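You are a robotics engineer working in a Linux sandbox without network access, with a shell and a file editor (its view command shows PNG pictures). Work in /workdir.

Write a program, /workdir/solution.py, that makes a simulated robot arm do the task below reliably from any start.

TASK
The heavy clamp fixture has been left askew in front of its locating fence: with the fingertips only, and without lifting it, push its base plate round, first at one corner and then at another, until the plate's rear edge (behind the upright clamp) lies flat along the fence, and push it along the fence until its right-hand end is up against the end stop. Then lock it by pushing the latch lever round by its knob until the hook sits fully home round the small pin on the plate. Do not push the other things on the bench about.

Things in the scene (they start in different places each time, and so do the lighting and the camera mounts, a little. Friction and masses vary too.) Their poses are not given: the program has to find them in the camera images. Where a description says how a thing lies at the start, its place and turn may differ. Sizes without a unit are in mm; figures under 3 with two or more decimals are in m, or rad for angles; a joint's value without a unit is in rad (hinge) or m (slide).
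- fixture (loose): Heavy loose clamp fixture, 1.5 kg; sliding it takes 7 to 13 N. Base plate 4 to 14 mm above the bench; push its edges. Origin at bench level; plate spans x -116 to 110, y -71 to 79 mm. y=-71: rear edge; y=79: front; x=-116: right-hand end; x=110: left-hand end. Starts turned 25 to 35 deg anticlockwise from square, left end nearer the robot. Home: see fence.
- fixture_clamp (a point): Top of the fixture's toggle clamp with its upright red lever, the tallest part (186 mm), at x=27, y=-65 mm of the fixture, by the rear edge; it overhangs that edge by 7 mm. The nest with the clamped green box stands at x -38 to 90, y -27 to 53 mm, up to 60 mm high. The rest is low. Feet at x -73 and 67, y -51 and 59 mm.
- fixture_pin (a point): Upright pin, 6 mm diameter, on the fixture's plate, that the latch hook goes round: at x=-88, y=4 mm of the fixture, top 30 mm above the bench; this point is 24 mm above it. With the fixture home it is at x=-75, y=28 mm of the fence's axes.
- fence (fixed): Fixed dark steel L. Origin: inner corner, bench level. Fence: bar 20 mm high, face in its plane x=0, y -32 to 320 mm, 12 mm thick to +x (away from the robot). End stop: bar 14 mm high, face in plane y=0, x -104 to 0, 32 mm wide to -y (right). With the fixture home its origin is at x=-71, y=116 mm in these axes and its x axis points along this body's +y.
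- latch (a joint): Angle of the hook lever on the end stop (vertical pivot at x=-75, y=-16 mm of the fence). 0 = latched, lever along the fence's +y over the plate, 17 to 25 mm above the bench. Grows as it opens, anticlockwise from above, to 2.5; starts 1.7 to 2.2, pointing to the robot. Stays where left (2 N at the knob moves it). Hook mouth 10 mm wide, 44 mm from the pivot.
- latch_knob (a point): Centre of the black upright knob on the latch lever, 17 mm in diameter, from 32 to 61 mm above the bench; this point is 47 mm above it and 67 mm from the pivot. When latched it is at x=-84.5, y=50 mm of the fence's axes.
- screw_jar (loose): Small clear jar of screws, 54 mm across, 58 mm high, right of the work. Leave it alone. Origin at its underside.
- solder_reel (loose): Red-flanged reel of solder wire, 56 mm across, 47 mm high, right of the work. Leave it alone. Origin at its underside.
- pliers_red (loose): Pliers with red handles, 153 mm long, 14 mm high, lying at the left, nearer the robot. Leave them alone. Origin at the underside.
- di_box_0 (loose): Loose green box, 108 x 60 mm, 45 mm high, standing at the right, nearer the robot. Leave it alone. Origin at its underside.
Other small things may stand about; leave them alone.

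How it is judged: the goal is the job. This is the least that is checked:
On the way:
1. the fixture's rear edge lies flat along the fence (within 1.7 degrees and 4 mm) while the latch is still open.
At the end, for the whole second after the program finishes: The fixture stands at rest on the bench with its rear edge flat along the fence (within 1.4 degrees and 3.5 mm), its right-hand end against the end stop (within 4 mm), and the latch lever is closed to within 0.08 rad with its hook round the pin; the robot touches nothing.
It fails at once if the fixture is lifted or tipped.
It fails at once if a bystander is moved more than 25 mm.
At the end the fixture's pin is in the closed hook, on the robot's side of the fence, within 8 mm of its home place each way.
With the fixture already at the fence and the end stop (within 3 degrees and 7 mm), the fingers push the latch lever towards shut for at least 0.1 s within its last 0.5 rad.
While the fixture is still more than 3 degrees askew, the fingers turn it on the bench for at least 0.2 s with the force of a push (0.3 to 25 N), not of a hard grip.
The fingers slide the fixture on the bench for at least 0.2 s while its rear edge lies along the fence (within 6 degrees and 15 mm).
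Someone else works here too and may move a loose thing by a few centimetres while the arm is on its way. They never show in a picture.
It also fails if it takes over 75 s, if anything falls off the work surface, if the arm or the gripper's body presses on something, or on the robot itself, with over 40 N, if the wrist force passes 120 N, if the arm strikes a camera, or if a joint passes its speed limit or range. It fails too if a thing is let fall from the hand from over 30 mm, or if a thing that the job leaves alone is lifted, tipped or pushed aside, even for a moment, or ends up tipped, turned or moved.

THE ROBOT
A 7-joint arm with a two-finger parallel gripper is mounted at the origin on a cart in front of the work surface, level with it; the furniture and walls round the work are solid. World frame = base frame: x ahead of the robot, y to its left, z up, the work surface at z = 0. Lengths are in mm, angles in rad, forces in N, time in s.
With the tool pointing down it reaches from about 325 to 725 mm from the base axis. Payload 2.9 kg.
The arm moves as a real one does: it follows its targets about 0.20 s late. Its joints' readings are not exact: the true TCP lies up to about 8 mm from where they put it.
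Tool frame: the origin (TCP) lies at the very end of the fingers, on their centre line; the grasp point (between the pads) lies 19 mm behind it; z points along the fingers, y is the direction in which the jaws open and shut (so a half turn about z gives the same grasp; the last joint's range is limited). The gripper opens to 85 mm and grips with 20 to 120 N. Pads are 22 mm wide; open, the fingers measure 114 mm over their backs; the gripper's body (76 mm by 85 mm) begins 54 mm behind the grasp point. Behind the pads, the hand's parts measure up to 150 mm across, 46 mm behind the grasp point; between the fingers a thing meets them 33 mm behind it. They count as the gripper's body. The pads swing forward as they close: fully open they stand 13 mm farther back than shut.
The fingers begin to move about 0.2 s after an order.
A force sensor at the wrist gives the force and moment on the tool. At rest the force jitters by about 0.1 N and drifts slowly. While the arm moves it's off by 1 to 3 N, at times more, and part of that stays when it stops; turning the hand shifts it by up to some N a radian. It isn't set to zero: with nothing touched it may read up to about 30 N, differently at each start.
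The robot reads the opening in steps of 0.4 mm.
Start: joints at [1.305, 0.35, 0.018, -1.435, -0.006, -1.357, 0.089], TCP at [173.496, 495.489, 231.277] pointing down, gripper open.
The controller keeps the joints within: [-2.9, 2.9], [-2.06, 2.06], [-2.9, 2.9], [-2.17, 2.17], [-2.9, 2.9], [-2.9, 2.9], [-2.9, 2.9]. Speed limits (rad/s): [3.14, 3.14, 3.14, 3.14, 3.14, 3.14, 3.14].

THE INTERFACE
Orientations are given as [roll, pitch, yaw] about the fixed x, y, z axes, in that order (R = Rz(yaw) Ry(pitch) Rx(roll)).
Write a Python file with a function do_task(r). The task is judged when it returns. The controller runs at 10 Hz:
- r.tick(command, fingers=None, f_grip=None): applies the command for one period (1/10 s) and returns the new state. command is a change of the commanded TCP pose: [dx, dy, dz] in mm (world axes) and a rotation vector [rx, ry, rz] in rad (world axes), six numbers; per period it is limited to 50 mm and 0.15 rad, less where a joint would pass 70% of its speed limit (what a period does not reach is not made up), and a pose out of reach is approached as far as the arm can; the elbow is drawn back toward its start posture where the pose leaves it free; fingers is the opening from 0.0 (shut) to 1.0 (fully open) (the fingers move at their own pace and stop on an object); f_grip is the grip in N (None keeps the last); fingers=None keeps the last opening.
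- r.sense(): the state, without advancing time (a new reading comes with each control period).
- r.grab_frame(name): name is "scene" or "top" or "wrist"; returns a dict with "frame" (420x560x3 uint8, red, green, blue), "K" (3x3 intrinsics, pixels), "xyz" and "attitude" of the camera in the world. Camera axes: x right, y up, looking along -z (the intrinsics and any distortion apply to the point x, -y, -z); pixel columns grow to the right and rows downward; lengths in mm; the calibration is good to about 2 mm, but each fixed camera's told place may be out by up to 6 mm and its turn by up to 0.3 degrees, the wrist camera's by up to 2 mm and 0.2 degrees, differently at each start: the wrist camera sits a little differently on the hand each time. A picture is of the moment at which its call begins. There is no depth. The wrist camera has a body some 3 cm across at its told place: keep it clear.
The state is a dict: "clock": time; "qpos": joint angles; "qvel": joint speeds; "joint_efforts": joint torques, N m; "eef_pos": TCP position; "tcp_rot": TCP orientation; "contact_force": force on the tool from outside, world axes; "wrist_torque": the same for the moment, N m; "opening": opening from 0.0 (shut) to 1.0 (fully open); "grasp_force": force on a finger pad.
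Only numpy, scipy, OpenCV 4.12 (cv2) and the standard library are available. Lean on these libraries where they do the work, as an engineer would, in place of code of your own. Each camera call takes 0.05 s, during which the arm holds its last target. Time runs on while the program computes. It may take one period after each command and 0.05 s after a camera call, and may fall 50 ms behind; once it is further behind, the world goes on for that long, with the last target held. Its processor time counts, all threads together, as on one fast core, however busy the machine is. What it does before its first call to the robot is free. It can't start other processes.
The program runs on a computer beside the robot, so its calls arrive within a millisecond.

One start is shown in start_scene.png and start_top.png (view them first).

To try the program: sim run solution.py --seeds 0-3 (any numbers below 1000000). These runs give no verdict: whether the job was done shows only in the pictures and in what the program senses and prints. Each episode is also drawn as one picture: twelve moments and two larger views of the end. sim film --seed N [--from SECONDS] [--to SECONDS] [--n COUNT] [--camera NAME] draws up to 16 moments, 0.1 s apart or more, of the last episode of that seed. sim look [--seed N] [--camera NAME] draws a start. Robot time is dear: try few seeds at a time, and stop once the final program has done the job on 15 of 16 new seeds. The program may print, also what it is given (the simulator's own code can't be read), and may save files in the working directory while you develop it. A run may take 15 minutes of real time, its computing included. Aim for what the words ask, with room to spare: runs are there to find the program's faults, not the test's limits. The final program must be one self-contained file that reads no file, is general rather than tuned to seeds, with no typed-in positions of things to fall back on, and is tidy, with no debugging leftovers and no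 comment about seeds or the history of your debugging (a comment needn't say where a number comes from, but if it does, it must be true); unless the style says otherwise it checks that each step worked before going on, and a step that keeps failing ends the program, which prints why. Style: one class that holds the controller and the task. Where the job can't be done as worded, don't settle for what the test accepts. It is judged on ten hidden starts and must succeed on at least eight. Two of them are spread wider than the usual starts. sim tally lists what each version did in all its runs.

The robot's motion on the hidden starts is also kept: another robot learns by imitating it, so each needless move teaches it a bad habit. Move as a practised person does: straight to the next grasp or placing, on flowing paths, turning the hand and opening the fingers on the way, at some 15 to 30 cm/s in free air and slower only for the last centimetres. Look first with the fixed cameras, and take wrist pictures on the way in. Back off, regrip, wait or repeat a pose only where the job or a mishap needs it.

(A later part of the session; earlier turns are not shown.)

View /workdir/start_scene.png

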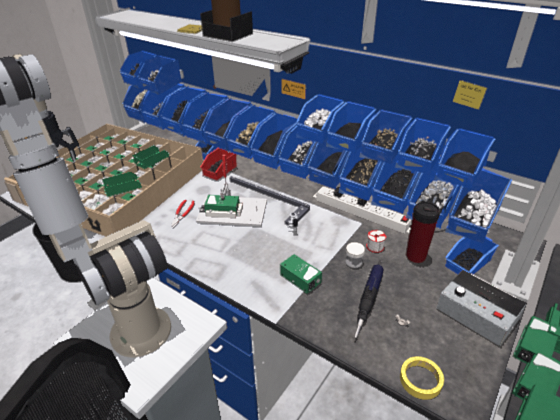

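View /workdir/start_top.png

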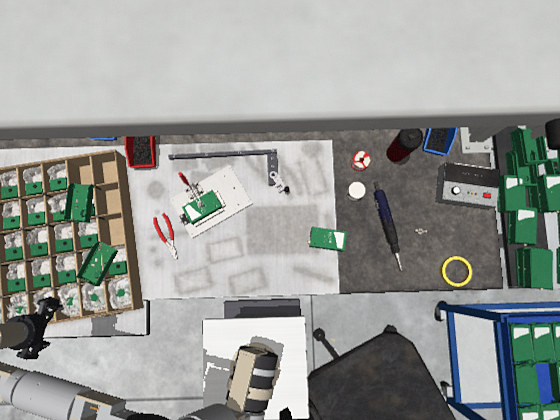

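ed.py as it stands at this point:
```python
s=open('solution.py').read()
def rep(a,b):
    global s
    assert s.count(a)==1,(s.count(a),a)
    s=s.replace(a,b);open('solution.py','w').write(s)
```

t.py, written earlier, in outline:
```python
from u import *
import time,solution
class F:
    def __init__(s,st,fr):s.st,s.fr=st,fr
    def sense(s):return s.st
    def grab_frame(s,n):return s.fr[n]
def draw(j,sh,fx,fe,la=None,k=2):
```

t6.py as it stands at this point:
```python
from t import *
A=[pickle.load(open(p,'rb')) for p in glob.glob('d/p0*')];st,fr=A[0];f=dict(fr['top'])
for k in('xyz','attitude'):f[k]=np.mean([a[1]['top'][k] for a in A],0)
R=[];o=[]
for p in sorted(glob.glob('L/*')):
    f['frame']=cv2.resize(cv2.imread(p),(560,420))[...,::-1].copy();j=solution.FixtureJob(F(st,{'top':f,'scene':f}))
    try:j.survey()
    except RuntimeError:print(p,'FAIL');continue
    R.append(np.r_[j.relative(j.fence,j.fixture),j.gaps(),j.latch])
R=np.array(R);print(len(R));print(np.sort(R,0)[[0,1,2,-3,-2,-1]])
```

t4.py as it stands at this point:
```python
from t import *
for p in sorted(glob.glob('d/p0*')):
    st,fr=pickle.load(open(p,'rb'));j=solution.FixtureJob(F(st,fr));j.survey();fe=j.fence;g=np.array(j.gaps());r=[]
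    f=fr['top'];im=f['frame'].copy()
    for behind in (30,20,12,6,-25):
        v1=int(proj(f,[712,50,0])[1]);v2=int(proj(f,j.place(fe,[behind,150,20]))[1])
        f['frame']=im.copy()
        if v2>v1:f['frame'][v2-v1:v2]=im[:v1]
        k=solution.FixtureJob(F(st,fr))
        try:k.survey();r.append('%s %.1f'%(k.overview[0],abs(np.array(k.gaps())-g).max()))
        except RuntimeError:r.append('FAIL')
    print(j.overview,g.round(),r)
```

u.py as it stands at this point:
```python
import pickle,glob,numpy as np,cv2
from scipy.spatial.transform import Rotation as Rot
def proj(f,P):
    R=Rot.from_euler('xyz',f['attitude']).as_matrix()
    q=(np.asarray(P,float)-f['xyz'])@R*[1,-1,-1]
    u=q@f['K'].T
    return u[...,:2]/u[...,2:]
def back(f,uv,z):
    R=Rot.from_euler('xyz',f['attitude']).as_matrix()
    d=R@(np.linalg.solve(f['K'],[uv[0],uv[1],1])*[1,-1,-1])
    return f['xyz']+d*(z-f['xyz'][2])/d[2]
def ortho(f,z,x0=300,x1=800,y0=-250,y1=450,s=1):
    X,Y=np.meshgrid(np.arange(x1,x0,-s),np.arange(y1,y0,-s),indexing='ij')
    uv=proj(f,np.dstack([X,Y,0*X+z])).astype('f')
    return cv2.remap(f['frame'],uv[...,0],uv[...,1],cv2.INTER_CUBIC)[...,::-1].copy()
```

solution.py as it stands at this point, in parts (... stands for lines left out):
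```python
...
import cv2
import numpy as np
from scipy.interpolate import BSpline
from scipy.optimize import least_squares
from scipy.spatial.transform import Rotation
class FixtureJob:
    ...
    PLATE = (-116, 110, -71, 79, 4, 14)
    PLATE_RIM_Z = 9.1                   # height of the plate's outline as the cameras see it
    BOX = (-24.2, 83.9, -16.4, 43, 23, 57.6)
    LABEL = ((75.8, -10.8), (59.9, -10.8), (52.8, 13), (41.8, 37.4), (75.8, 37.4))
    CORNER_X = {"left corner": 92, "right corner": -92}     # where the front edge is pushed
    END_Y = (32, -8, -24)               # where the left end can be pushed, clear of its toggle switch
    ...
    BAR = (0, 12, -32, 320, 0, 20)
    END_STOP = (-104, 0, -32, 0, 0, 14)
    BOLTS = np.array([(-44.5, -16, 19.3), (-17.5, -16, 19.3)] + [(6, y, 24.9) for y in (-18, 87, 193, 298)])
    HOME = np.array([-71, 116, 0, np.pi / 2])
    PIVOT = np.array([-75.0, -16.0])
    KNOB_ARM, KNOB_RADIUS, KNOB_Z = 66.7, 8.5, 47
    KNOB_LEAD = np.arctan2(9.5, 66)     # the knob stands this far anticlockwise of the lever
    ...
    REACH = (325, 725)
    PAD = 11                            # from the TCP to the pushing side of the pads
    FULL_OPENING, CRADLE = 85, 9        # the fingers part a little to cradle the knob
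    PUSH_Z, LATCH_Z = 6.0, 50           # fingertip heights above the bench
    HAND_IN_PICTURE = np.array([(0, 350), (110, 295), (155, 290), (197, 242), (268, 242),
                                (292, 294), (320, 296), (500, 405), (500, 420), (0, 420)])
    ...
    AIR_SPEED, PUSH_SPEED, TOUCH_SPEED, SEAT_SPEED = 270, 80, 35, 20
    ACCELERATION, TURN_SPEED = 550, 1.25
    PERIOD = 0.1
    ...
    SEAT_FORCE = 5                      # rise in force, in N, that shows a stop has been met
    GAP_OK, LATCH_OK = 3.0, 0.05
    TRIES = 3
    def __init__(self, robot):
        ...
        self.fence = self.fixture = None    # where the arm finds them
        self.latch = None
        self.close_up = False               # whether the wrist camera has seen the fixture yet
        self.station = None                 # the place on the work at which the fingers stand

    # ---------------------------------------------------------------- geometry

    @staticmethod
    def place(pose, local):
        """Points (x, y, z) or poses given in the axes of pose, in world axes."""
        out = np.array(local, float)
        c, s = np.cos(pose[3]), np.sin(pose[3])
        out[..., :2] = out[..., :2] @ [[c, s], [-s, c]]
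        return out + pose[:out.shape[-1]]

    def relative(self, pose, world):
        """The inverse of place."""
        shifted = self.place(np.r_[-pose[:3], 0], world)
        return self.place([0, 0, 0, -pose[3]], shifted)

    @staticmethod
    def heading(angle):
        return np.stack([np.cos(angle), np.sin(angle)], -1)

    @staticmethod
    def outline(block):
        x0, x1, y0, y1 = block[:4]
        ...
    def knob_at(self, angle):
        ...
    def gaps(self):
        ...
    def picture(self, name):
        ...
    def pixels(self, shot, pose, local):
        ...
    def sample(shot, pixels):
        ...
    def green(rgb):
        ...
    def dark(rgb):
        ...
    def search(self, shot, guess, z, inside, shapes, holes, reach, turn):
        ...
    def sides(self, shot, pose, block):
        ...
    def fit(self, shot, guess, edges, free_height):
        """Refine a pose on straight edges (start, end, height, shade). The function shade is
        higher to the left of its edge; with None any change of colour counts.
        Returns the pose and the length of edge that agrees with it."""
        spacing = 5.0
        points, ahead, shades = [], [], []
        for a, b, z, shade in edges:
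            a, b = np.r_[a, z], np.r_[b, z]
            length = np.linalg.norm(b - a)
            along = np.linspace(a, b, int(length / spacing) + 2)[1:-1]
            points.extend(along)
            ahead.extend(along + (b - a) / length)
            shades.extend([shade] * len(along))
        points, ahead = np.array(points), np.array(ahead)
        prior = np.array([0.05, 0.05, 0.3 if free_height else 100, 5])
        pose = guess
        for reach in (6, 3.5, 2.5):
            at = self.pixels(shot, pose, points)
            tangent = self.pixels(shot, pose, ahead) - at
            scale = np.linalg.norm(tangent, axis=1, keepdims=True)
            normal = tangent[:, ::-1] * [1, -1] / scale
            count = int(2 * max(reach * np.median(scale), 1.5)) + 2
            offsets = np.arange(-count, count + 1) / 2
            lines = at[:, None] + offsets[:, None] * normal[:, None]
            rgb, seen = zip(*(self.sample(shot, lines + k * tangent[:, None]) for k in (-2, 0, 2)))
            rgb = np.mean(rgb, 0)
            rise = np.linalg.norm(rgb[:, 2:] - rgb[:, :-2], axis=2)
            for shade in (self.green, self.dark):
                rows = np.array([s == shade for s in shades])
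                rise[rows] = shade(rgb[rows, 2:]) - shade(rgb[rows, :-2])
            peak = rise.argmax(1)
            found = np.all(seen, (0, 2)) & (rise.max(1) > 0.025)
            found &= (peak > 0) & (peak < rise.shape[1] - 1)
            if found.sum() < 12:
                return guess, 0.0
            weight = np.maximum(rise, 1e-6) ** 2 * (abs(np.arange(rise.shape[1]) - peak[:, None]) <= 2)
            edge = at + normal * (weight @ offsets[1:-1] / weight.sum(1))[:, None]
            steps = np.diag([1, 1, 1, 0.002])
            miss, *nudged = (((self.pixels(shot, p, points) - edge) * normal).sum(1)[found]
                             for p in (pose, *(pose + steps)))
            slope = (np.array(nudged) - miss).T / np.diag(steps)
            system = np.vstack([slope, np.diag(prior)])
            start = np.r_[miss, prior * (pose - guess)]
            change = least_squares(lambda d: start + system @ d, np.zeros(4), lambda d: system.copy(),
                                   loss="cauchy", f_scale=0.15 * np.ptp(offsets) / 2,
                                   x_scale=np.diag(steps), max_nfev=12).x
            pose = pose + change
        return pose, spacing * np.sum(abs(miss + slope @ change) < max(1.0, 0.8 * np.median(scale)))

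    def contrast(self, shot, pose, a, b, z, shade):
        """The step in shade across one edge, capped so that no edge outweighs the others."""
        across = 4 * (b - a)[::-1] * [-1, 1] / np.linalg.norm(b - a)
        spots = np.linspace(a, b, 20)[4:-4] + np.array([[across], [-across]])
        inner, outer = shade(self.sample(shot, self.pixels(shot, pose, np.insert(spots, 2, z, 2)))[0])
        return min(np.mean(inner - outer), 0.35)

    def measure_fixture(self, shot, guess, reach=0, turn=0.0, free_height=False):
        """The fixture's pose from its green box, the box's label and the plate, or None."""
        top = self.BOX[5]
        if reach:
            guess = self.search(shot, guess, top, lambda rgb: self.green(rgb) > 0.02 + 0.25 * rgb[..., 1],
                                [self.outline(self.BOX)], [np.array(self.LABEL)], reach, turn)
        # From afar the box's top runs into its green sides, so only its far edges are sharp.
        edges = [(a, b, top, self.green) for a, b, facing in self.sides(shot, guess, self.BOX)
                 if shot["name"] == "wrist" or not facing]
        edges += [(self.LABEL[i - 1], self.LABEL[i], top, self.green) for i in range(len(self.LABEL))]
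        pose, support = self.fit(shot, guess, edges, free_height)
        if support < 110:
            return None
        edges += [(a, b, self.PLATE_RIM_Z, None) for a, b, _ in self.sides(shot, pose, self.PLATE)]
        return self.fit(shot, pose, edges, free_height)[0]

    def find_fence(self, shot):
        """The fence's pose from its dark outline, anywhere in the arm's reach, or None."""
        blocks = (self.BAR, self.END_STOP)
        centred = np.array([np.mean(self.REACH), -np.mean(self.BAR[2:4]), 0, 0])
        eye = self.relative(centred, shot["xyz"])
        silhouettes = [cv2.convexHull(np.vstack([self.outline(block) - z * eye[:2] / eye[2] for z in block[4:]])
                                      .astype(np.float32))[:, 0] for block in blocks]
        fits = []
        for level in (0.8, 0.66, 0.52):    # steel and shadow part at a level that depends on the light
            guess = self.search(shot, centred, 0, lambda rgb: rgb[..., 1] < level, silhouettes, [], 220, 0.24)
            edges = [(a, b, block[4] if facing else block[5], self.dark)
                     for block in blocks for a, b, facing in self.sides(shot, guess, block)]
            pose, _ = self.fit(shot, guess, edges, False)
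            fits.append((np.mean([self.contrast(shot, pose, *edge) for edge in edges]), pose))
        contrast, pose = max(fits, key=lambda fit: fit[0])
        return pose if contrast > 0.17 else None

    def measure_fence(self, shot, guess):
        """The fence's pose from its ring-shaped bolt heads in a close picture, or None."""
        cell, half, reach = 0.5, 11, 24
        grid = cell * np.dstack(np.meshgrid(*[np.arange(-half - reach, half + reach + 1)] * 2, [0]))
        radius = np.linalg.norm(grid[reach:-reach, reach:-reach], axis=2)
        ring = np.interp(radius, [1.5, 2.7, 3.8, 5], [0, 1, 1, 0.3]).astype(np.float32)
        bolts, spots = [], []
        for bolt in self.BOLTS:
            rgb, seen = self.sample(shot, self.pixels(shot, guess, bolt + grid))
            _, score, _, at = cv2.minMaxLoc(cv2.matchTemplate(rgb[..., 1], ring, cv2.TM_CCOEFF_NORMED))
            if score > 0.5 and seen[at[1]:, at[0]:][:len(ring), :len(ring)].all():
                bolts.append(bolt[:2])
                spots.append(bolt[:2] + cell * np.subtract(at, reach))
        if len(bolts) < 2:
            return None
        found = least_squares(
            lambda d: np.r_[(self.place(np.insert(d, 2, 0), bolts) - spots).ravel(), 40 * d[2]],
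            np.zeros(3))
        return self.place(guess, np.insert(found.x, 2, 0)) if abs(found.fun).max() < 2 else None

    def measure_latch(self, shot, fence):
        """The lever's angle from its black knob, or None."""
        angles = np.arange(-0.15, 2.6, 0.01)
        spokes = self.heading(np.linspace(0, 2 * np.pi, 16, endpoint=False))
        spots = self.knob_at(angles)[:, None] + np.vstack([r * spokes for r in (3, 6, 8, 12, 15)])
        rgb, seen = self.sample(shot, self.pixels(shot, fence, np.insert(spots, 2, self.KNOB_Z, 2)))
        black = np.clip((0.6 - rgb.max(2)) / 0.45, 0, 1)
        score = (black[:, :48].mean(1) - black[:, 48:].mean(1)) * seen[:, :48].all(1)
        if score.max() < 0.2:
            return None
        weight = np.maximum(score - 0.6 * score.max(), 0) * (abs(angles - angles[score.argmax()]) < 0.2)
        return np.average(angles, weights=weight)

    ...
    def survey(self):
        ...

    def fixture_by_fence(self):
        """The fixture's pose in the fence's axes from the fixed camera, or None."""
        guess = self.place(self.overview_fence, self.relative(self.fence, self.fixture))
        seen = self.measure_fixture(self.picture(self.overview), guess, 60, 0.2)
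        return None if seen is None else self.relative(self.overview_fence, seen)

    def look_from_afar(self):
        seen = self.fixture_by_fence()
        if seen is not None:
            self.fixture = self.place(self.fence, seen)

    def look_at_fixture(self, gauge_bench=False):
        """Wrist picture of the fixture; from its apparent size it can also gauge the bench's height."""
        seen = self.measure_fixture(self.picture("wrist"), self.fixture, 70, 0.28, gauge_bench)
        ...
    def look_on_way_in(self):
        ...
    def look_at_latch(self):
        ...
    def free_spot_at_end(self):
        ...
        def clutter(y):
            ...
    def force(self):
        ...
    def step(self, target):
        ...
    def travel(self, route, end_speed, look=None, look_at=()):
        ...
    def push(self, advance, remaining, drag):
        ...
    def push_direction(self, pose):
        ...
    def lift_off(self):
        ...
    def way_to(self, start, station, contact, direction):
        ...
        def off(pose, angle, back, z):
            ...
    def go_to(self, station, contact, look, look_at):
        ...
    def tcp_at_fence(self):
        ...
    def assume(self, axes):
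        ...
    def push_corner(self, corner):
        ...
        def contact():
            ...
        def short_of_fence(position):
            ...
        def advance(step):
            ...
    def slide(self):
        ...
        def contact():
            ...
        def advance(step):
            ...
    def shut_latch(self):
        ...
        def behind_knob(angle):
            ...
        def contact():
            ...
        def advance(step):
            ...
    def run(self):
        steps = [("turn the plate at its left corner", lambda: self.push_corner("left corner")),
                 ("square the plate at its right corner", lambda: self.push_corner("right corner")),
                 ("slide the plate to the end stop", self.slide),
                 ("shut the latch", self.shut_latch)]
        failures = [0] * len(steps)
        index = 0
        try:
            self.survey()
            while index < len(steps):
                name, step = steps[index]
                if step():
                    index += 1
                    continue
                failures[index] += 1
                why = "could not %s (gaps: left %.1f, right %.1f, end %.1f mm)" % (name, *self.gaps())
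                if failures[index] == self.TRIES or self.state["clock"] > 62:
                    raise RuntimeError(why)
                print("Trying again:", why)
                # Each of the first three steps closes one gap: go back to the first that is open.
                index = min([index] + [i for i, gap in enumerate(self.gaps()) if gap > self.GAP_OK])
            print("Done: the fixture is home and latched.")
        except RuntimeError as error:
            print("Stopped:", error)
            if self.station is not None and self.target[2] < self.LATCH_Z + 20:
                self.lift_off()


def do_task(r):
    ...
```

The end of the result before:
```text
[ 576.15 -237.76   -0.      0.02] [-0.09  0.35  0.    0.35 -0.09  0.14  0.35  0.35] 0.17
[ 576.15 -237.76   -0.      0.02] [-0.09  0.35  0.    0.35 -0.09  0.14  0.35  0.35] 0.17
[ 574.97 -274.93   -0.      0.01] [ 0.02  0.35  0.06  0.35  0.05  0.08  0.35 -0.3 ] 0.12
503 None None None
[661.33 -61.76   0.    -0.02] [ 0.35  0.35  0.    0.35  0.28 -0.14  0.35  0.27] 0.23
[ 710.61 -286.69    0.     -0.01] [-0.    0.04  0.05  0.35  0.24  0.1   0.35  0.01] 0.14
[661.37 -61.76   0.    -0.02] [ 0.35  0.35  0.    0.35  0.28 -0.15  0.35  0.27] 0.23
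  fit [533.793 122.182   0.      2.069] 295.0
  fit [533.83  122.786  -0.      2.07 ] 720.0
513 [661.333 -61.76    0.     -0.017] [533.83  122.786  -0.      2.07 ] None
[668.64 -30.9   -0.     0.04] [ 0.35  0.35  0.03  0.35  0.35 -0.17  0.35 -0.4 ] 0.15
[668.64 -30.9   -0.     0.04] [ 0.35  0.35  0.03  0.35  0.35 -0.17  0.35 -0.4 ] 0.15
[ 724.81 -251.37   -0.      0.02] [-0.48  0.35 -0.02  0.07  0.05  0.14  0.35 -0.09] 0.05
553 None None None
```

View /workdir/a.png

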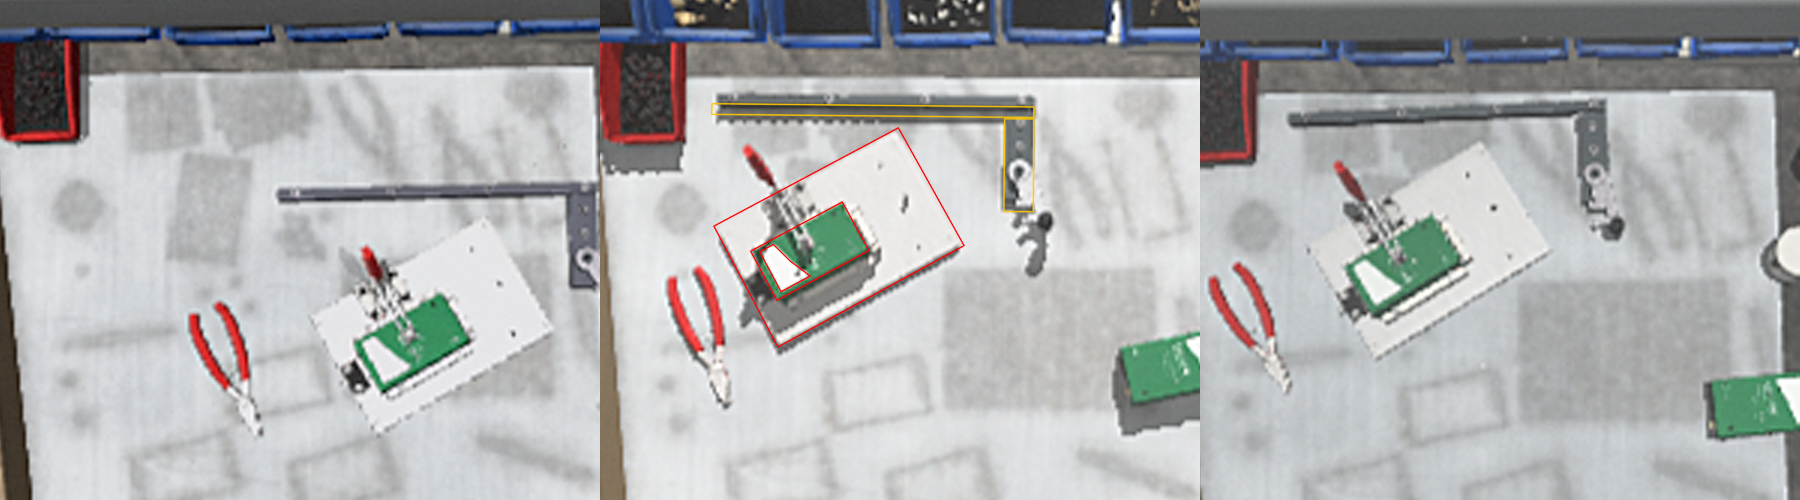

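```bash
cd /workdir; cp solution.py old1.py; python3 - <<'E'
from ed import rep
def cut(a,b,new):
    s=open('solution.py').read();rep(s[s.index(a):s.index(b)],new)
cut("    @staticmethod\n    def dark","    def sides",'''    def search(self, shot, guess, template, corner, cell, feature, reach, turns):
        """The pose near guess at which feature(colours) best matches a plan-view template, and
        the score. The template starts at the point corner and has cell mm to a pixel."""
        margin = int(reach / cell)
        grid = np.dstack(np.meshgrid(*(corner[i] + cell * np.arange(-margin, template.shape[1 - i] + margin)
                                       for i in (0, 1)), [corner[2]]))
        corners = np.array([(0, 0), (grid.shape[1] - 1, 0), (0, len(grid) - 1), (grid.shape[1] - 1, len(grid) - 1)])
        best, best_score = guess, -np.inf
        for turn in turns:
            pose = guess + [0, 0, 0, turn]
            rgb, seen = self.sample(shot, self.pixels(shot, pose, grid))
            plan = (feature(rgb) * seen).astype(np.float32)
            _, score, _, at = cv2.minMaxLoc(cv2.matchTemplate(plan, template, cv2.TM_CCORR))
            if score > best_score:
                best, best_score = self.place(pose, [*(np.subtract(at, margin) * cell), 0, 0]), score
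        return best, best_score / np.sum(template ** 2)

    @staticmethod
    def paint(patches, cell):
        """A plan view of convex patches (outline, value), one over another, and where it starts."""
        outlines = np.vstack([outline for outline, _ in patches])
        low, high = outlines.min(0) - 12, outlines.max(0) + 12
        size, fine = np.ceil((high - low) / cell).astype(int), 3
        plan = np.zeros(fine * size[::-1], np.float32)
        for outline, value in patches:
            cv2.fillConvexPoly(plan, cv2.convexHull(np.round(fine * (outline - low) / cell + 1).astype(np.int32)), value)
        return cv2.resize(plan, size, interpolation=cv2.INTER_AREA), low

'''.replace("        corners = np.array([(0, 0), (grid.shape[1] - 1, 0), (0, len(grid) - 1), (grid.shape[1] - 1, len(grid) - 1)])\n",""))
cut("    def contrast","    def measure_fixture","")
cut("        if reach:\n","        # From afar",'''        box, cell = self.outline(self.BOX), 2.5
        surround = box + 10 * np.sign(box - box.mean(0))
        template, low = self.paint([(surround, -1), (box, 1), (np.array(self.LABEL), -1)], cell)
        guess, _ = self.search(shot, guess, template, [*low, top], cell,
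                               lambda rgb: np.sign(self.green(rgb) - 0.02 - 0.25 * rgb[..., 1]),
                               reach, np.arange(-turn, turn + 0.01, 0.04))
''')
rep("reach=0, turn=0.0, free","reach, turn, free")
cut("    def find_fence","    def measure_fence",'''    def fence_patches(self, eye):
        """The fence as seen from eye, cast onto the bench; values are log brightness against the mat."""
        def cast(outline, z):
            return eye[:2] + (outline - eye[:2]) * eye[2] / (eye[2] - z)

        circle = self.heading(np.linspace(0, 2 * np.pi, 16, endpoint=False))
        patches = []
        for block in (self.BAR, self.END_STOP):
            base, top = (cast(self.outline(block), z) for z in block[4:])
            patches += [(np.vstack([base, top]), -1.3), (top, -0.7)]
        for *centre, z, outer, inner in [(*bolt, 4.5, 2) for bolt in self.BOLTS] + [(*self.PIVOT, 27, 12, 5)]:
            patches += [(cast(centre + outer * circle, z), 0), (cast(centre + inner * circle, z), -1)]
        return patches

    def find_fence(self, shot):
        """The fence's pose, anywhere in the arm's reach, or None. Only fine detail is compared,
        which shadows and stains have little of."""
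        def detail(plan, cell):
            band = cv2.GaussianBlur(plan, (0, 0), 1.5 / cell) - cv2.GaussianBlur(plan, (0, 0), 6 / cell)
            return np.clip(band, -0.4, 0.4)

        pose = np.array([np.mean(self.REACH), -np.mean(self.BAR[2:4]), 0, 0])
        for cell, reach, turns in ((3, 220, np.linspace(-0.24, 0.24, 25)), (1, 12, np.linspace(-0.02, 0.02, 15))):
            plan, low = self.paint(self.fence_patches(self.relative(pose, shot["xyz"])), cell)
            pose, score = self.search(shot, pose, detail(plan, cell), [*low, 0], cell,
                                      lambda rgb: detail(np.log(np.maximum(rgb[..., 1], 0.2)), cell), reach, turns)
        return pose if score > 0.45 else None

''')
cut('''        """Refine a pose on straight''',"        Returns the pose and the length",'''        """Refine a pose on straight edges (start, end, height, green). A green edge is greener
        on its left; at the others any change of colour counts.
''')
rep("points, ahead, shades = [], [], []","points, ahead, greens = [], [], []")
rep("for a, b, z, shade in edges","for a, b, z, green in edges")
rep("shades.extend([shade]","greens.extend([green]")
cut("            rise = np.linalg.norm","            peak = ",'''            change = rgb[:, 2:] - rgb[:, :-2]
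            rise = np.where(np.c_[greens], self.green(change), np.linalg.norm(change, axis=2))
'''.replace("change","across"))
rep("(a, b, top, self.green)","(a, b, top, True)");rep("top, self.green) for i","top, True) for i");rep("PLATE_RIM_Z, None)","PLATE_RIM_Z, False)")
E
cat > t8.py <<'E'
from t import *
import old1
J=solution.FixtureJob;_s=J.search;S=[]
def h(s,*a):
    o=_s(s,*a);S.append(o[1]);return o
J.search=h
for p in sorted(glob.glob('d/p0*')):
    r=F(*pickle.load(open(p,'rb')));j=J(r);sh=j.picture('top');t=time.process_time();a=j.find_fence(sh);t=time.process_time()-t;b=j.find_fence(j.picture('scene'))
    print(a-old1.FixtureJob(r).find_fence(sh),b is not None and b-a,np.round(S,2),round(t,2));S.clear()
E
export OMP_NUM_THREADS=1; python3 t8.py; python3 t6.py; python3 t4.py
```

```text
[ 1.185 -0.12   0.     0.004] [-4.44   4.503  0.    -0.003] [0.69 0.79 0.5  0.59] 0.24
[-0.052 -0.591  0.    -0.007] False [0.77 0.83 0.4  0.44] 0.18
[ 0.612 -0.496  0.     0.001] False [0.82 0.83 0.33 0.35] 0.19
[ 0.142 -1.097  0.    -0.006] [4.062 2.919 0.    0.003] [0.72 0.78 0.54 0.58] 0.22
[1.225 0.407 0.    0.003] False [0.62 0.61 0.3  0.33] 0.17
[ 0.845 -0.605  0.     0.001] [ 4.462 -6.185  0.    -0.011] [0.64 0.68 0.53 0.55] 0.18
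[ 0.935 -0.097  0.    -0.001] False [0.81 0.84 0.37 0.43] 0.2
[0.833 0.009 0.    0.003] False [0.65 0.67 0.4  0.42] 0.22
[ 0.198 -0.759  0.    -0.004] [-6.604  5.996  0.    -0.006] [0.76 0.77 0.44 0.49] 0.19
[ 0.817 -0.23   0.     0.001] False [0.55 0.59 0.27 0.29] 0.21
[ 0.319 -0.645  0.     0.001] False [0.63 0.78 0.38 0.43] 0.2
[-0.302 -0.318  0.    -0.003] False [0.7  0.78 0.36 0.38] 0.18
[ 1.009 -0.215  0.     0.004] [-2.002  0.054  0.    -0.003] [0.56 0.57 0.43 0.47] 0.2
[ 0.608 -1.191  0.    -0.   ] [-6.029 -1.605  0.    -0.006] [0.68 0.84 0.42 0.5 ] 0.21
[ 0.245 -0.344  0.    -0.001] [1.837 8.033 0.    0.009] [0.77 0.79 0.48 0.48] 0.2
[0.849 0.008 0.    0.   ] [3.106 2.872 0.    0.011] [0.72 0.82 0.39 0.45] 0.2
L/513.png FAIL
59
[[-146.49   148.595   -0.       2.014  120.542   12.308   31.113    1.699]
 [-145.15   150.058   -0.       2.023  120.922   15.215   33.261    1.722]
 [-144.577  151.532   -0.       2.026  121.93    16.188   35.638    1.729]
 [-136.826  198.348   -0.       2.16   144.57    27.028   80.645    2.175]
 [-135.31   198.409   -0.       2.162  144.968   27.047   80.756    2.179]
 [-134.414  198.628   -0.       2.162  145.962   29.725   83.57     2.19 ]]
top [136.  15.  81.] ['t 0.0', 't 0.0', 't 0.0', 't 0.7', 's 4.9']
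top [131.  21.  51.] ['t 0.0', 't 0.0', 't 0.8', 't 0.7', 'FAIL']
top [140.  18.  62.] ['t 0.0', 't 0.0', 't 0.0', 't 0.0', 'FAIL']
top [130.  30.  49.] ['t 0.0', 't 0.0', 't 0.0', 't 0.7', 's 3.3']
top [127.  29.  77.] ['t 0.0', 't 0.0', 't 0.0', 't 0.7', 't 29.2']
top [133.  21.  40.] ['t 2.4', 't 2.4', 't 2.4', 't 2.2', 's 2.1']
top [130.  28.  42.] ['t 0.0', 't 0.0', 't 0.9', 't 0.7', 'FAIL']
top [127.  19.  64.] ['t 0.0', 't 0.9', 't 0.9', 't 0.9', 'FAIL']
top [126.  26.  69.] ['t 0.0', 't 0.0', 't 0.0', 't 0.8', 's 2.0']
top [142.  19.  40.] ['t 0.0', 't 0.1', 't 0.1', 't 0.0', 'FAIL']
top [134.  23.  52.] ['t 0.0', 't 0.0', 't 0.0', 't 0.0', 'FAIL']
top [134.  17.  80.] ['t 0.0', 't 0.0', 't 0.0', 't 0.5', 'FAIL']
top [127.  31.  78.] ['t 0.0', 't 0.0', 't 1.1', 't 1.1', 's 3.5']
top [142.  21.  77.] ['t 0.0', 't 0.0', 't 0.0', 't 1.0', 't 16.9']
top [132.  29.  54.] ['t 0.0', 't 0.9', 't 0.7', 't 0.0', 's 4.1']
top [127.  24.  48.] ['t 0.0', 't 0.0', 't 0.7', 't 0.0', 's 4.5']
```

```bash
cd /workdir; export OMP_NUM_THREADS=1; python3 - <<'E'
from ed import rep
rep("score > 0.45","score > 0.28")
rep('''            np.zeros(3))
        return self.place(guess, np.insert(found.x, 2, 0)) if abs(found.fun).max() < 2 else None
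''','''            np.r_[np.median(np.subtract(spots, bolts), 0), 0], loss="cauchy")
        agree = np.linalg.norm(found.fun[:-1].reshape(-1, 2), axis=1) < 2
        return self.place(guess, np.insert(found.x, 2, 0)) if agree.mean() > 0.55 else None
''')
rep('''                index = min([index] + [i for i, gap in enumerate(self.gaps()) if gap > self.GAP_OK])
''','''                # A hook that stops on the pin's shoulder shows that the last one is.
                is_open = np.array(self.gaps()) > self.GAP_OK
                is_open[2] |= self.LATCH_OK <= self.latch < 0.4
                index = min([index, *np.flatnonzero(is_open)])
''')
E
python3 t6.py; python3 - <<'E'
from t import *
A=[pickle.load(open(p,'rb')) for p in glob.glob('d/p0*')];st,fr=A[0];f=dict(fr['top'])
for k in('xyz','attitude'):f[k]=np.mean([a[1]['top'][k] for a in A],0)
src=open('solution.py').read().replace("        if score.max() < 0.2:","        self.ks=score.max()\n        if score.max() < 0.2:").replace("        return pose if score > 0.28","        self.fs=score\n        return pose if score > 0.28");G={};exec(src,G);R=[]
for p in sorted(glob.glob('L/*')):
    f['frame']=cv2.resize(cv2.imread(p),(560,420))[...,::-1].copy();j=G['FixtureJob'](F(st,{'top':f}));sh=j.picture('top');fe=j.find_fence(sh);la=j.measure_latch(sh,fe)
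    R.append((round(float(j.ks),2),round(float(j.fs),2),p,draw(j,sh,None,fe,la,4)[480:880,650:1300]))
R.sort(key=lambda r:r[0]);print([r[:3] for r in R[:6]]);o=[r[3] for r in R[:3]];R.sort(key=lambda r:r[1]);print([r[:3] for r in R[:6]])
cv2.imwrite('a.png',np.vstack([np.hstack(o),np.hstack([r[3] for r in R[:3]])]))
E
for p in d/r_252728.pkl d/r_253900.pkl; do python3 - $p <<'E'
from t import *
import sys
log,pics,txt=pickle.load(open(sys.argv[1],'rb'))
for t,n,f,fx,fe,st in pics:
    if 13<t<16:
        j=solution.FixtureJob(F(st,{n:f}));print(t,j.measure_fence(j.picture(n),fe),fe)
E
done
```

View /workdir/a.png

```text
60
[[-146.49   148.595   -0.       2.014  120.542   12.308   31.113    1.699]
 [-145.15   150.058   -0.       2.023  120.922   15.215   33.261    1.722]
 [-144.577  151.532   -0.       2.026  121.93    16.188   35.638    1.729]
 [-136.826  198.348   -0.       2.16   144.57    27.028   80.645    2.175]
 [-135.31   198.409   -0.       2.162  144.968   27.047   80.756    2.179]
 [-134.414  198.628   -0.       2.162  145.962   29.725   83.57     2.19 ]]
[(0.39, 0.55, 'L/500.png'), (0.39, 0.8, 'L/512.png'), (0.42, 0.62, 'L/544.png'), (0.43, 0.62, 'L/553.png'), (0.45, 0.63, 'L/559.png'), (0.47, 0.67, 'L/514.png')]
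[(0.54, 0.42, 'L/513.png'), (0.57, 0.5, 'L/538.png'), (0.61, 0.51, 'L/510.png'), (0.75, 0.54, 'L/516.png'), (0.39, 0.55, 'L/500.png'), (0.49, 0.55, 'L/519.png')]
13.7667 None [605.587 -53.701  -1.819   0.048]
14.4167 [602.527 -52.699  -1.819   0.038] [605.587 -53.701  -1.819   0.048]
14.7583 None [ 659.735 -170.987   -3.222   -0.043]
15.4083 [ 658.47  -170.671   -3.222   -0.047] [ 659.735 -170.987   -3.222   -0.043]
```

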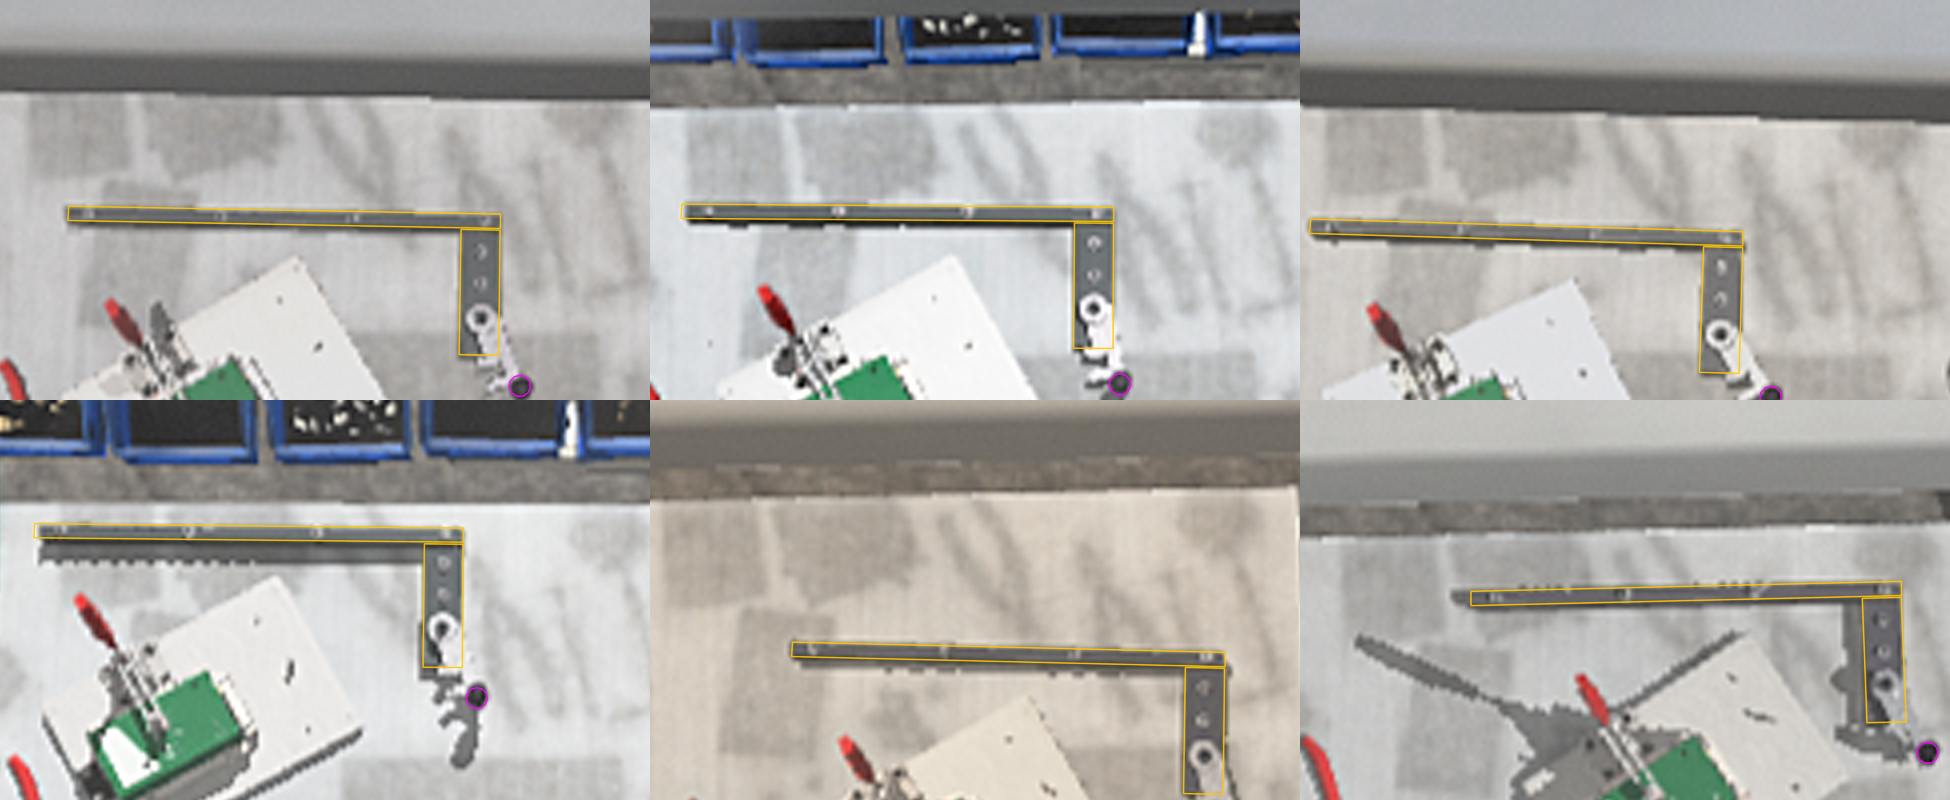

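```bash
cd /workdir; (cat solution.py dbg_tail.py; sed -n '/^_p=Dbg.push/,$p' dev2.py) > dev3.py; sim run dev3.py --seeds 14 | cut -c1-190 | grep -v look_at_latch; awk 'length>120' solution.py
```

```text
seed 14: ran (30.62 s, 0.17 s of it while the program computed)
  peaks (forces smoothed over 0.04 s; joint_speed as a share of its limit): {'wrist_N': 24.69, 'joint_speed': 0.51}
  printed:
    0.00 survey None fx [456.834 130.672  -0.      2.192] fe [605.901 -39.673   0.      0.049] gaps [140.5  18.1  62. ] latch 1.923 F [0. 0. 0.] tipz 228.4
    5.58 push True fx [518.312 124.501  -1.689   1.583] fe [606.252 -54.098  -1.689   0.049] gaps [ 4.2 12.4 64.2] latch 1.923 F [-10.2  -1.9  10.3] tipz 4.3
    7.97 push False fx [520.893 124.598  -1.747   1.564] fe [606.252 -54.098  -1.747   0.049] gaps [-0.4 12.1 62.9] latch 1.923 F [-2.3 -0.1  2.3] tipz 5.2
    7.97 free_spot_at_end -8 fx [526.468 124.869  -1.747   1.619] fe [606.252 -54.098  -1.747   0.049] gaps [ 0.   0.  66.6] latch 1.923 F [-2.3 -0.1  2.3] tipz 5.2
    10.97 look_from_afar None fx [524.401 126.459  -1.75    1.619] fe [606.252 -54.098  -1.75    0.049] gaps [ 2.   2.  68.3] latch 1.923 F [ 0.2 -0.   0.1] tipz 9.4
    12.03 push False fx [524.401 126.459  -1.75    1.619] fe [606.252 -54.098  -1.75    0.049] gaps [ 2.   2.  68.3] latch 1.923 F [-2.1  2.1 -1.1] tipz 5.4
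    16.32 push False fx [527.261  60.738  -1.75    1.606] fe [602.273 -52.708  -1.75    0.035] gaps [-0. -0.  0.] latch 0.595 F [ 0.1 -1.5 -0.7] tipz 49.1
    Trying again: could not shut the latch (gaps: left -0.0, right -0.0, end 0.0 mm)
    19.57 push False fx [526.796  59.722  -1.75    1.606] fe [601.809 -53.725  -1.75    0.035] gaps [-0. -0.  0.] latch -0.014 F [-18.7  -2.4  11.5] tipz 46.4
    Trying again: could not shut the latch (gaps: left -0.4, right -0.7, end 2.2 mm)
    20.38 free_spot_at_end -8 fx [527.238  61.989  -1.75    1.607] fe [601.809 -53.725  -1.75    0.035] gaps [-0.4 -0.7  2.2] latch 0.303 F [-0.1  0.2  0.3] tipz 107.6
    23.32 look_from_afar None fx [525.261  70.491  -1.752   1.609] fe [601.809 -53.725  -1.752   0.035] gaps [ 1.5  0.8 10.7] latch 0.303 F [-0.2 -1.   0.1] tipz 13.6
    24.38 push True fx [525.261  70.491  -1.752   1.609] fe [601.809 -53.725  -1.752   0.035] gaps [ 1.5  0.8 10.7] latch 0.303 F [-1.3 13.4  7.6] tipz 5.0
    28.48 push True fx [526.513  58.024  -1.755   1.599] fe [601.767 -53.806  -1.752   0.039] gaps [-1.3  1.1 -2.1] latch -0.157 F [-9.  -0.1  2.7] tipz 48.9
    Done: the fixture is home and latched.
    d/r_252728.pkl
seed 14 drawn, picture: /workdir/pics/film_37_14.png
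1 run
            cv2.fillConvexPoly(plan, cv2.convexHull(np.round(fine * (outline - low) / cell + 1).astype(np.int32)), value)
```

```bash
cd /workdir; python3 - <<'E'
from ed import rep
rep('''            cv2.fillConvexPoly(plan, cv2.convexHull(np.round(fine * (outline - low) / cell + 1).astype(np.int32)), value)
''','''            corners = np.round(fine * (outline - low) / cell + 1).astype(np.int32)
            cv2.fillConvexPoly(plan, cv2.convexHull(corners), value)
''')
rep("# A hook that stops on the pin's shoulder shows that the last one is.","# A hook that jams on the pin means the plate is short of the end stop.")
rep('''    def look_from_afar(self):
''','''    def look_from_afar(self):
        """Fixed-camera picture of how the fixture lies to the fence."""
''')
E
sim run solution.py --seeds 1000-1007 | grep -v printed
```

```text
seed 1000: ran (20.54 s, 0.14 s of it while the program computed)
  peaks (forces smoothed over 0.04 s; joint_speed as a share of its limit): {'wrist_N': 23.22, 'joint_speed': 0.41}
    Done: the fixture is home and latched.
seed 1001: ran (20.51 s, 0.16 s of it while the program computed)
  peaks (forces smoothed over 0.04 s; joint_speed as a share of its limit): {'wrist_N': 20.44, 'joint_speed': 0.4}
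    Done: the fixture is home and latched.
seed 1002: ran (20.17 s, 0.12 s of it while the program computed)
  peaks (forces smoothed over 0.04 s; joint_speed as a share of its limit): {'wrist_N': 27.14, 'joint_speed': 0.6}
    Done: the fixture is home and latched.
seed 1003: ran (20.89 s, 0.14 s of it while the program computed)
  peaks (forces smoothed over 0.04 s; joint_speed as a share of its limit): {'wrist_N': 24.02, 'joint_speed': 0.41}
    Done: the fixture is home and latched.
seed 1004: ran (20.58 s, 0.18 s of it while the program computed)
  peaks (forces smoothed over 0.04 s; joint_speed as a share of its limit): {'wrist_N': 25.07, 'joint_speed': 0.42}
    Done: the fixture is home and latched.
seed 1005: ran (21.03 s, 0.18 s of it while the program computed)
  peaks (forces smoothed over 0.04 s; joint_speed as a share of its limit): {'wrist_N': 25.98, 'joint_speed': 0.41}
    Done: the fixture is home and latched.
seed 1006: ran (20.61 s, 0.16 s of it while the program computed)
  peaks (forces smoothed over 0.04 s; joint_speed as a share of its limit): {'wrist_N': 26.8, 'joint_speed': 0.43}
    Done: the fixture is home and latched.
seed 1007: ran (20.23 s, 0.18 s of it while the program computed)
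  peaks (forces smoothed over 0.04 s; joint_speed as a share of its limit): {'wrist_N': 27.29, 'joint_speed': 0.41}
    Done: the fixture is home and latched.
seed 1000 drawn, picture: /workdir/pics/film_45_1000.png
seed 1001 drawn, picture: /workdir/pics/film_45_1001.png
seed 1002 drawn, picture: /workdir/pics/film_45_1002.png
seed 1003 drawn, picture: /workdir/pics/film_45_1003.png
seed 1004 drawn, picture: /workdir/pics/film_45_1004.png
seed 1005 drawn, picture: /workdir/pics/film_45_1005.png
seed 1006 drawn, picture: /workdir/pics/film_45_1006.png
seed 1007 drawn, picture: /workdir/pics/film_45_1007.png
8 run
```

```bash
cd /workdir; sim run solution.py --seeds 1008-1015 | grep -v 'printed\|drawn'; python3 - <<'E'
from u import *
o=[cv2.resize(cv2.imread(glob.glob('pics/film_*_%d.png'%s)[0])[675:,:600],(480,360)) for s in range(1000,1016)]
cv2.imwrite('a.png',np.vstack([np.hstack(o[i:i+4]) for i in range(0,16,4)]))
E
sim film --seed 1000 --n 2 --camera top; sim tally | tail -5
```

View /workdir/a.png

```text
seed 1008: ran (20.42 s, 0.17 s of it while the program computed)
  peaks (forces smoothed over 0.04 s; joint_speed as a share of its limit): {'wrist_N': 22.97, 'joint_speed': 0.41}
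    Done: the fixture is home and latched.
seed 1009: ran (20.18 s, 0.18 s of it while the program computed)
  peaks (forces smoothed over 0.04 s; joint_speed as a share of its limit): {'wrist_N': 21.65, 'joint_speed': 0.41}
    Done: the fixture is home and latched.
seed 1010: ran (20.83 s, 0.18 s of it while the program computed)
  peaks (forces smoothed over 0.04 s; joint_speed as a share of its limit): {'wrist_N': 22.16, 'joint_speed': 0.41}
    Done: the fixture is home and latched.
seed 1011: ran (21.07 s, 0.17 s of it while the program computed)
  peaks (forces smoothed over 0.04 s; joint_speed as a share of its limit): {'wrist_N': 23.73, 'joint_speed': 0.41}
    Done: the fixture is home and latched.
seed 1012: ran (20.61 s, 0.16 s of it while the program computed)
  peaks (forces smoothed over 0.04 s; joint_speed as a share of its limit): {'wrist_N': 22.8, 'joint_speed': 0.53}
    Done: the fixture is home and latched.
seed 1013: ran (20.47 s, 0.17 s of it while the program computed)
  peaks (forces smoothed over 0.04 s; joint_speed as a share of its limit): {'wrist_N': 24.85, 'joint_speed': 0.41}
    Done: the fixture is home and latched.
seed 1014: ran (21.07 s, 0.17 s of it while the program computed)
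  peaks (forces smoothed over 0.04 s; joint_speed as a share of its limit): {'wrist_N': 22.39, 'joint_speed': 0.55}
    Done: the fixture is home and latched.
seed 1015: ran (20.51 s, 0.21 s of it while the program computed)
  peaks (forces smoothed over 0.04 s; joint_speed as a share of its limit): {'wrist_N': 24.6, 'joint_speed': 0.42}
    Done: the fixture is home and latched.
8 run
picture: /workdir/pics/part_1_1000.png
version 9, dev2.py: 2 runs, on seeds 10-11; peak wrist force 26 N, highest fall 0 mm, largest shift of a thing to be left alone 0 mm
version 10, dev.py: 3 runs, on seeds 1,11,13; peak wrist force 24 N, highest fall 0 mm, largest shift of a thing to be left alone 0 mm
version 11, dev2.py: 1 runs, on seeds 14; peak wrist force 23 N, highest fall 0 mm, largest shift of a thing to be left alone 0 mm
version 12, dev3.py: 1 runs, on seeds 14; peak wrist force 25 N, highest fall 0 mm, largest shift of a thing to be left alone 0 mm
version 13, solution.py as it stands: 16 runs, on seeds 1000-1015; peak wrist force 27 N, highest fall 0 mm, largest shift of a thing to be left alone 0 mm
```

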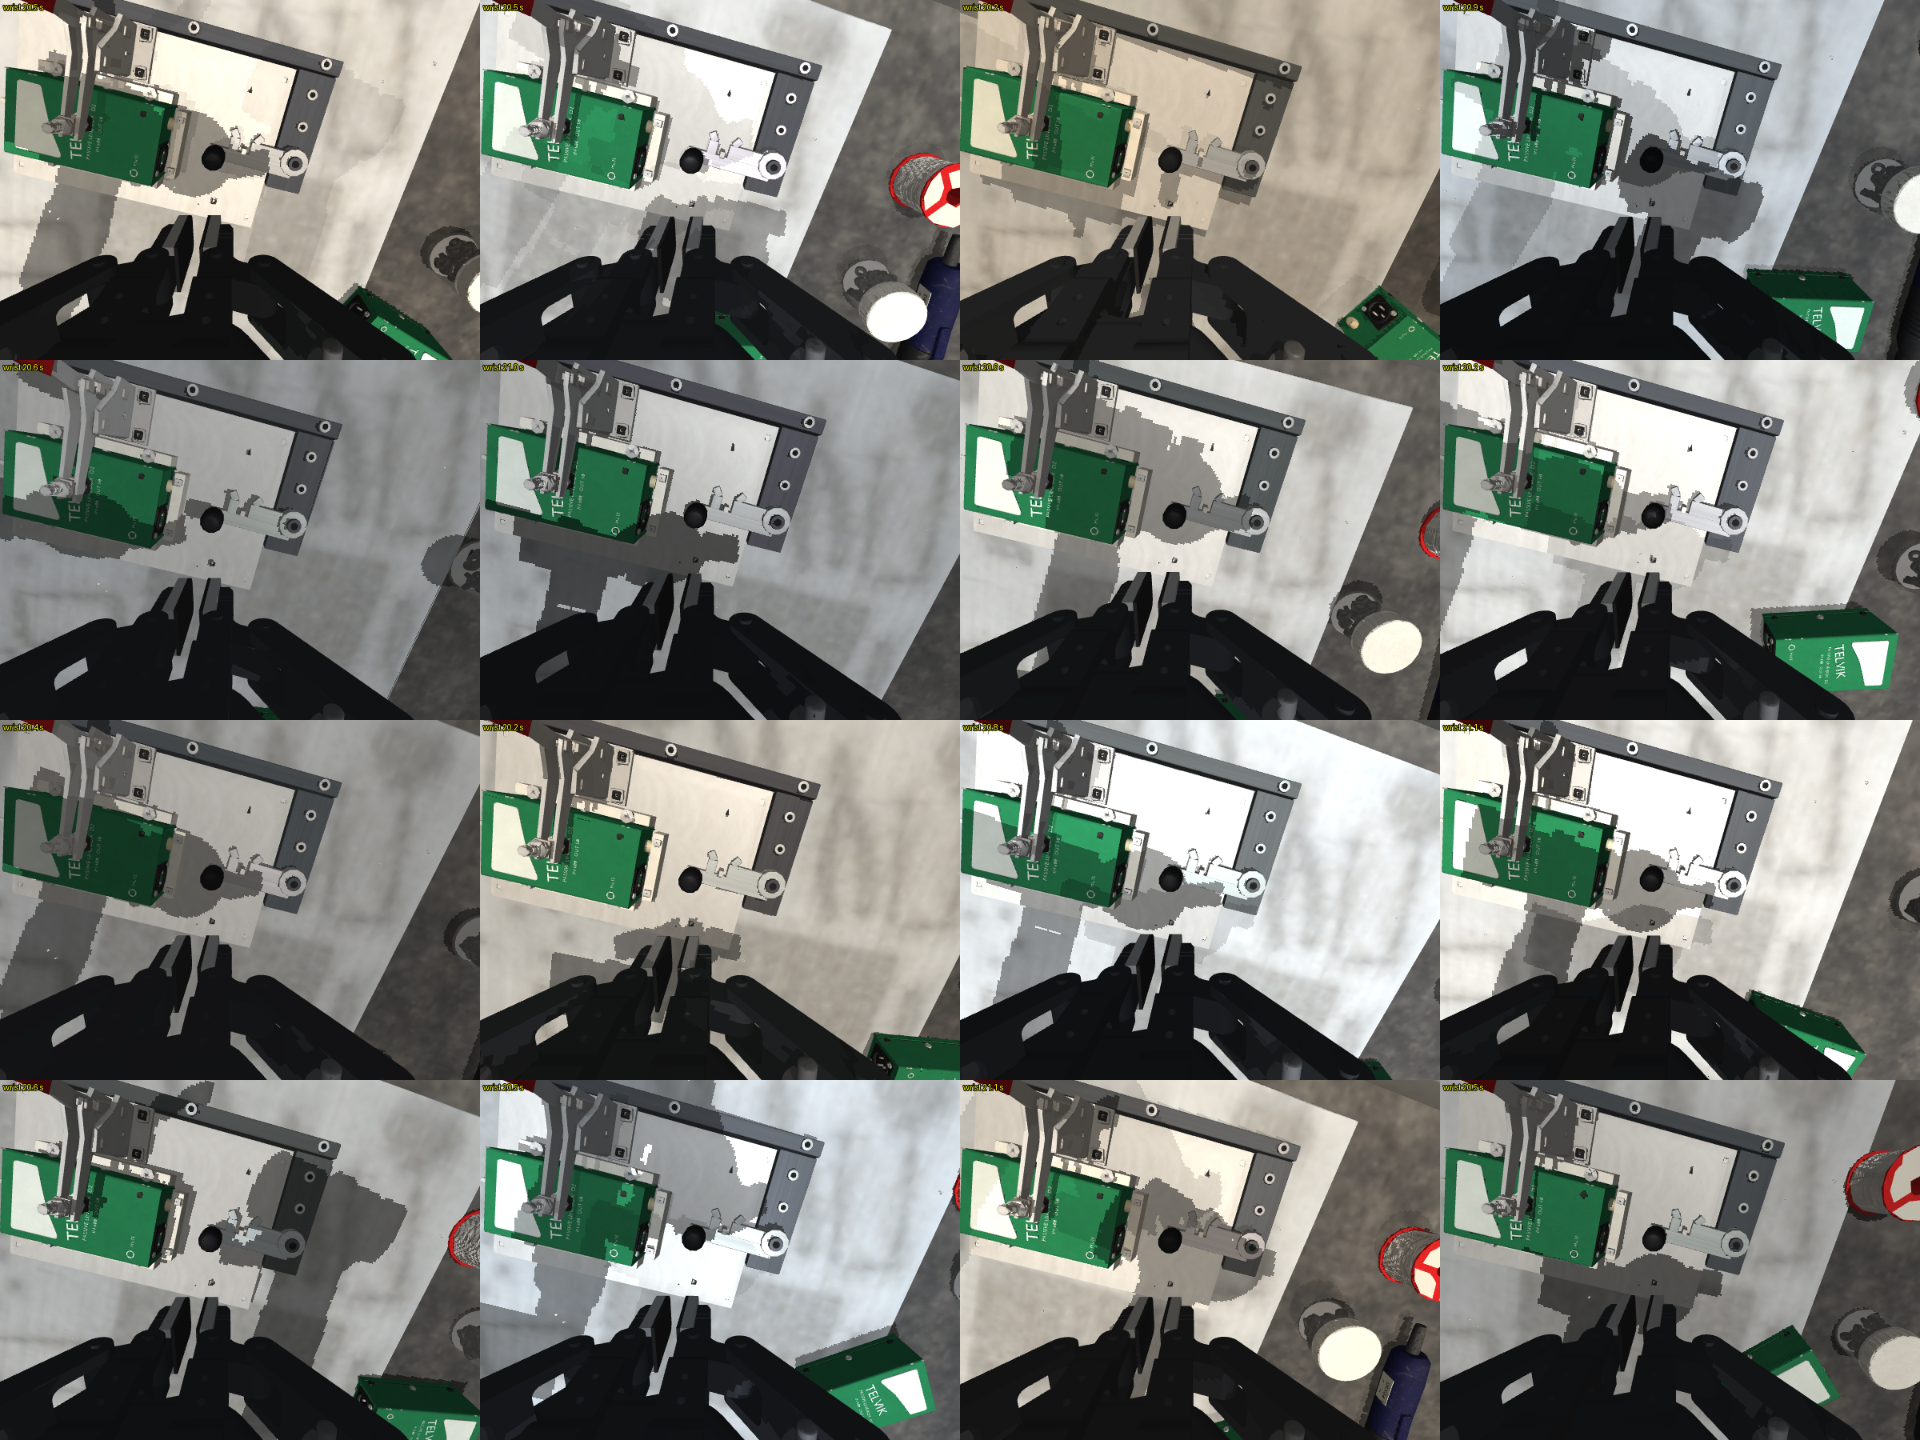

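```bash
cd /workdir; sim tally; grep -nE 'seed|open\(|pickle|print\(|^import|^from|^class|^def' solution.py; for n in $(grep -oP '(?<=def )\w+' solution.py | sort -u); do [ $(grep -cw $n solution.py) -lt 2 ] && echo once: $n; done; wc -l solution.py
```

```text
versions 1-1: 4 runs
version 2, p1.py: 1 runs, on seeds 0; peak wrist force 24 N, highest fall 0 mm, largest shift of a thing to be left alone 0 mm
version 3, p0.py: 12 runs, on seeds 4-15; peak wrist force 0 N, highest fall 0 mm, largest shift of a thing to be left alone 0 mm
version 4, dev.py: 1 runs, on seeds 0; peak wrist force 50 N, highest fall 0 mm, largest shift of a thing to be left alone 0 mm
version 5, dev.py: 1 runs, on seeds 0; peak wrist force 29 N, highest fall 0 mm, largest shift of a thing to be left alone 0 mm
version 6, dev.py: 1 runs, on seeds 0; peak wrist force 24 N, highest fall 0 mm, largest shift of a thing to be left alone 0 mm
version 7, dev.py: 6 runs, on seeds 1-6; peak wrist force 27 N, highest fall 0 mm, largest shift of a thing to be left alone 0 mm
version 8, dev.py: 4 runs, on seeds 7,9,12,14; peak wrist force 23 N, highest fall 0 mm, largest shift of a thing to be left alone 0 mm
version 9, dev2.py: 2 runs, on seeds 10-11; peak wrist force 26 N, highest fall 0 mm, largest shift of a thing to be left alone 0 mm
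version 10, dev.py: 3 runs, on seeds 1,11,13; peak wrist force 24 N, highest fall 0 mm, largest shift of a thing to be left alone 0 mm
version 11, dev2.py: 1 runs, on seeds 14; peak wrist force 23 N, highest fall 0 mm, largest shift of a thing to be left alone 0 mm
version 12, dev3.py: 1 runs, on seeds 14; peak wrist force 25 N, highest fall 0 mm, largest shift of a thing to be left alone 0 mm
version 13, solution.py as it stands: 16 runs, on seeds 1000-1015; peak wrist force 27 N, highest fall 0 mm, largest shift of a thing to be left alone 0 mm
6:import cv2
7:import numpy as np
8:from scipy.interpolate import BSpline
9:from scipy.optimize import least_squares
10:from scipy.spatial.transform import Rotation
13:class FixtureJob:
615:                print("Trying again:", why)
621:            print("Done: the fixture is home and latched.")
623:            print("Stopped:", error)
628:def do_task(r):
once: __init__
once: do_task
629 solution.py
```

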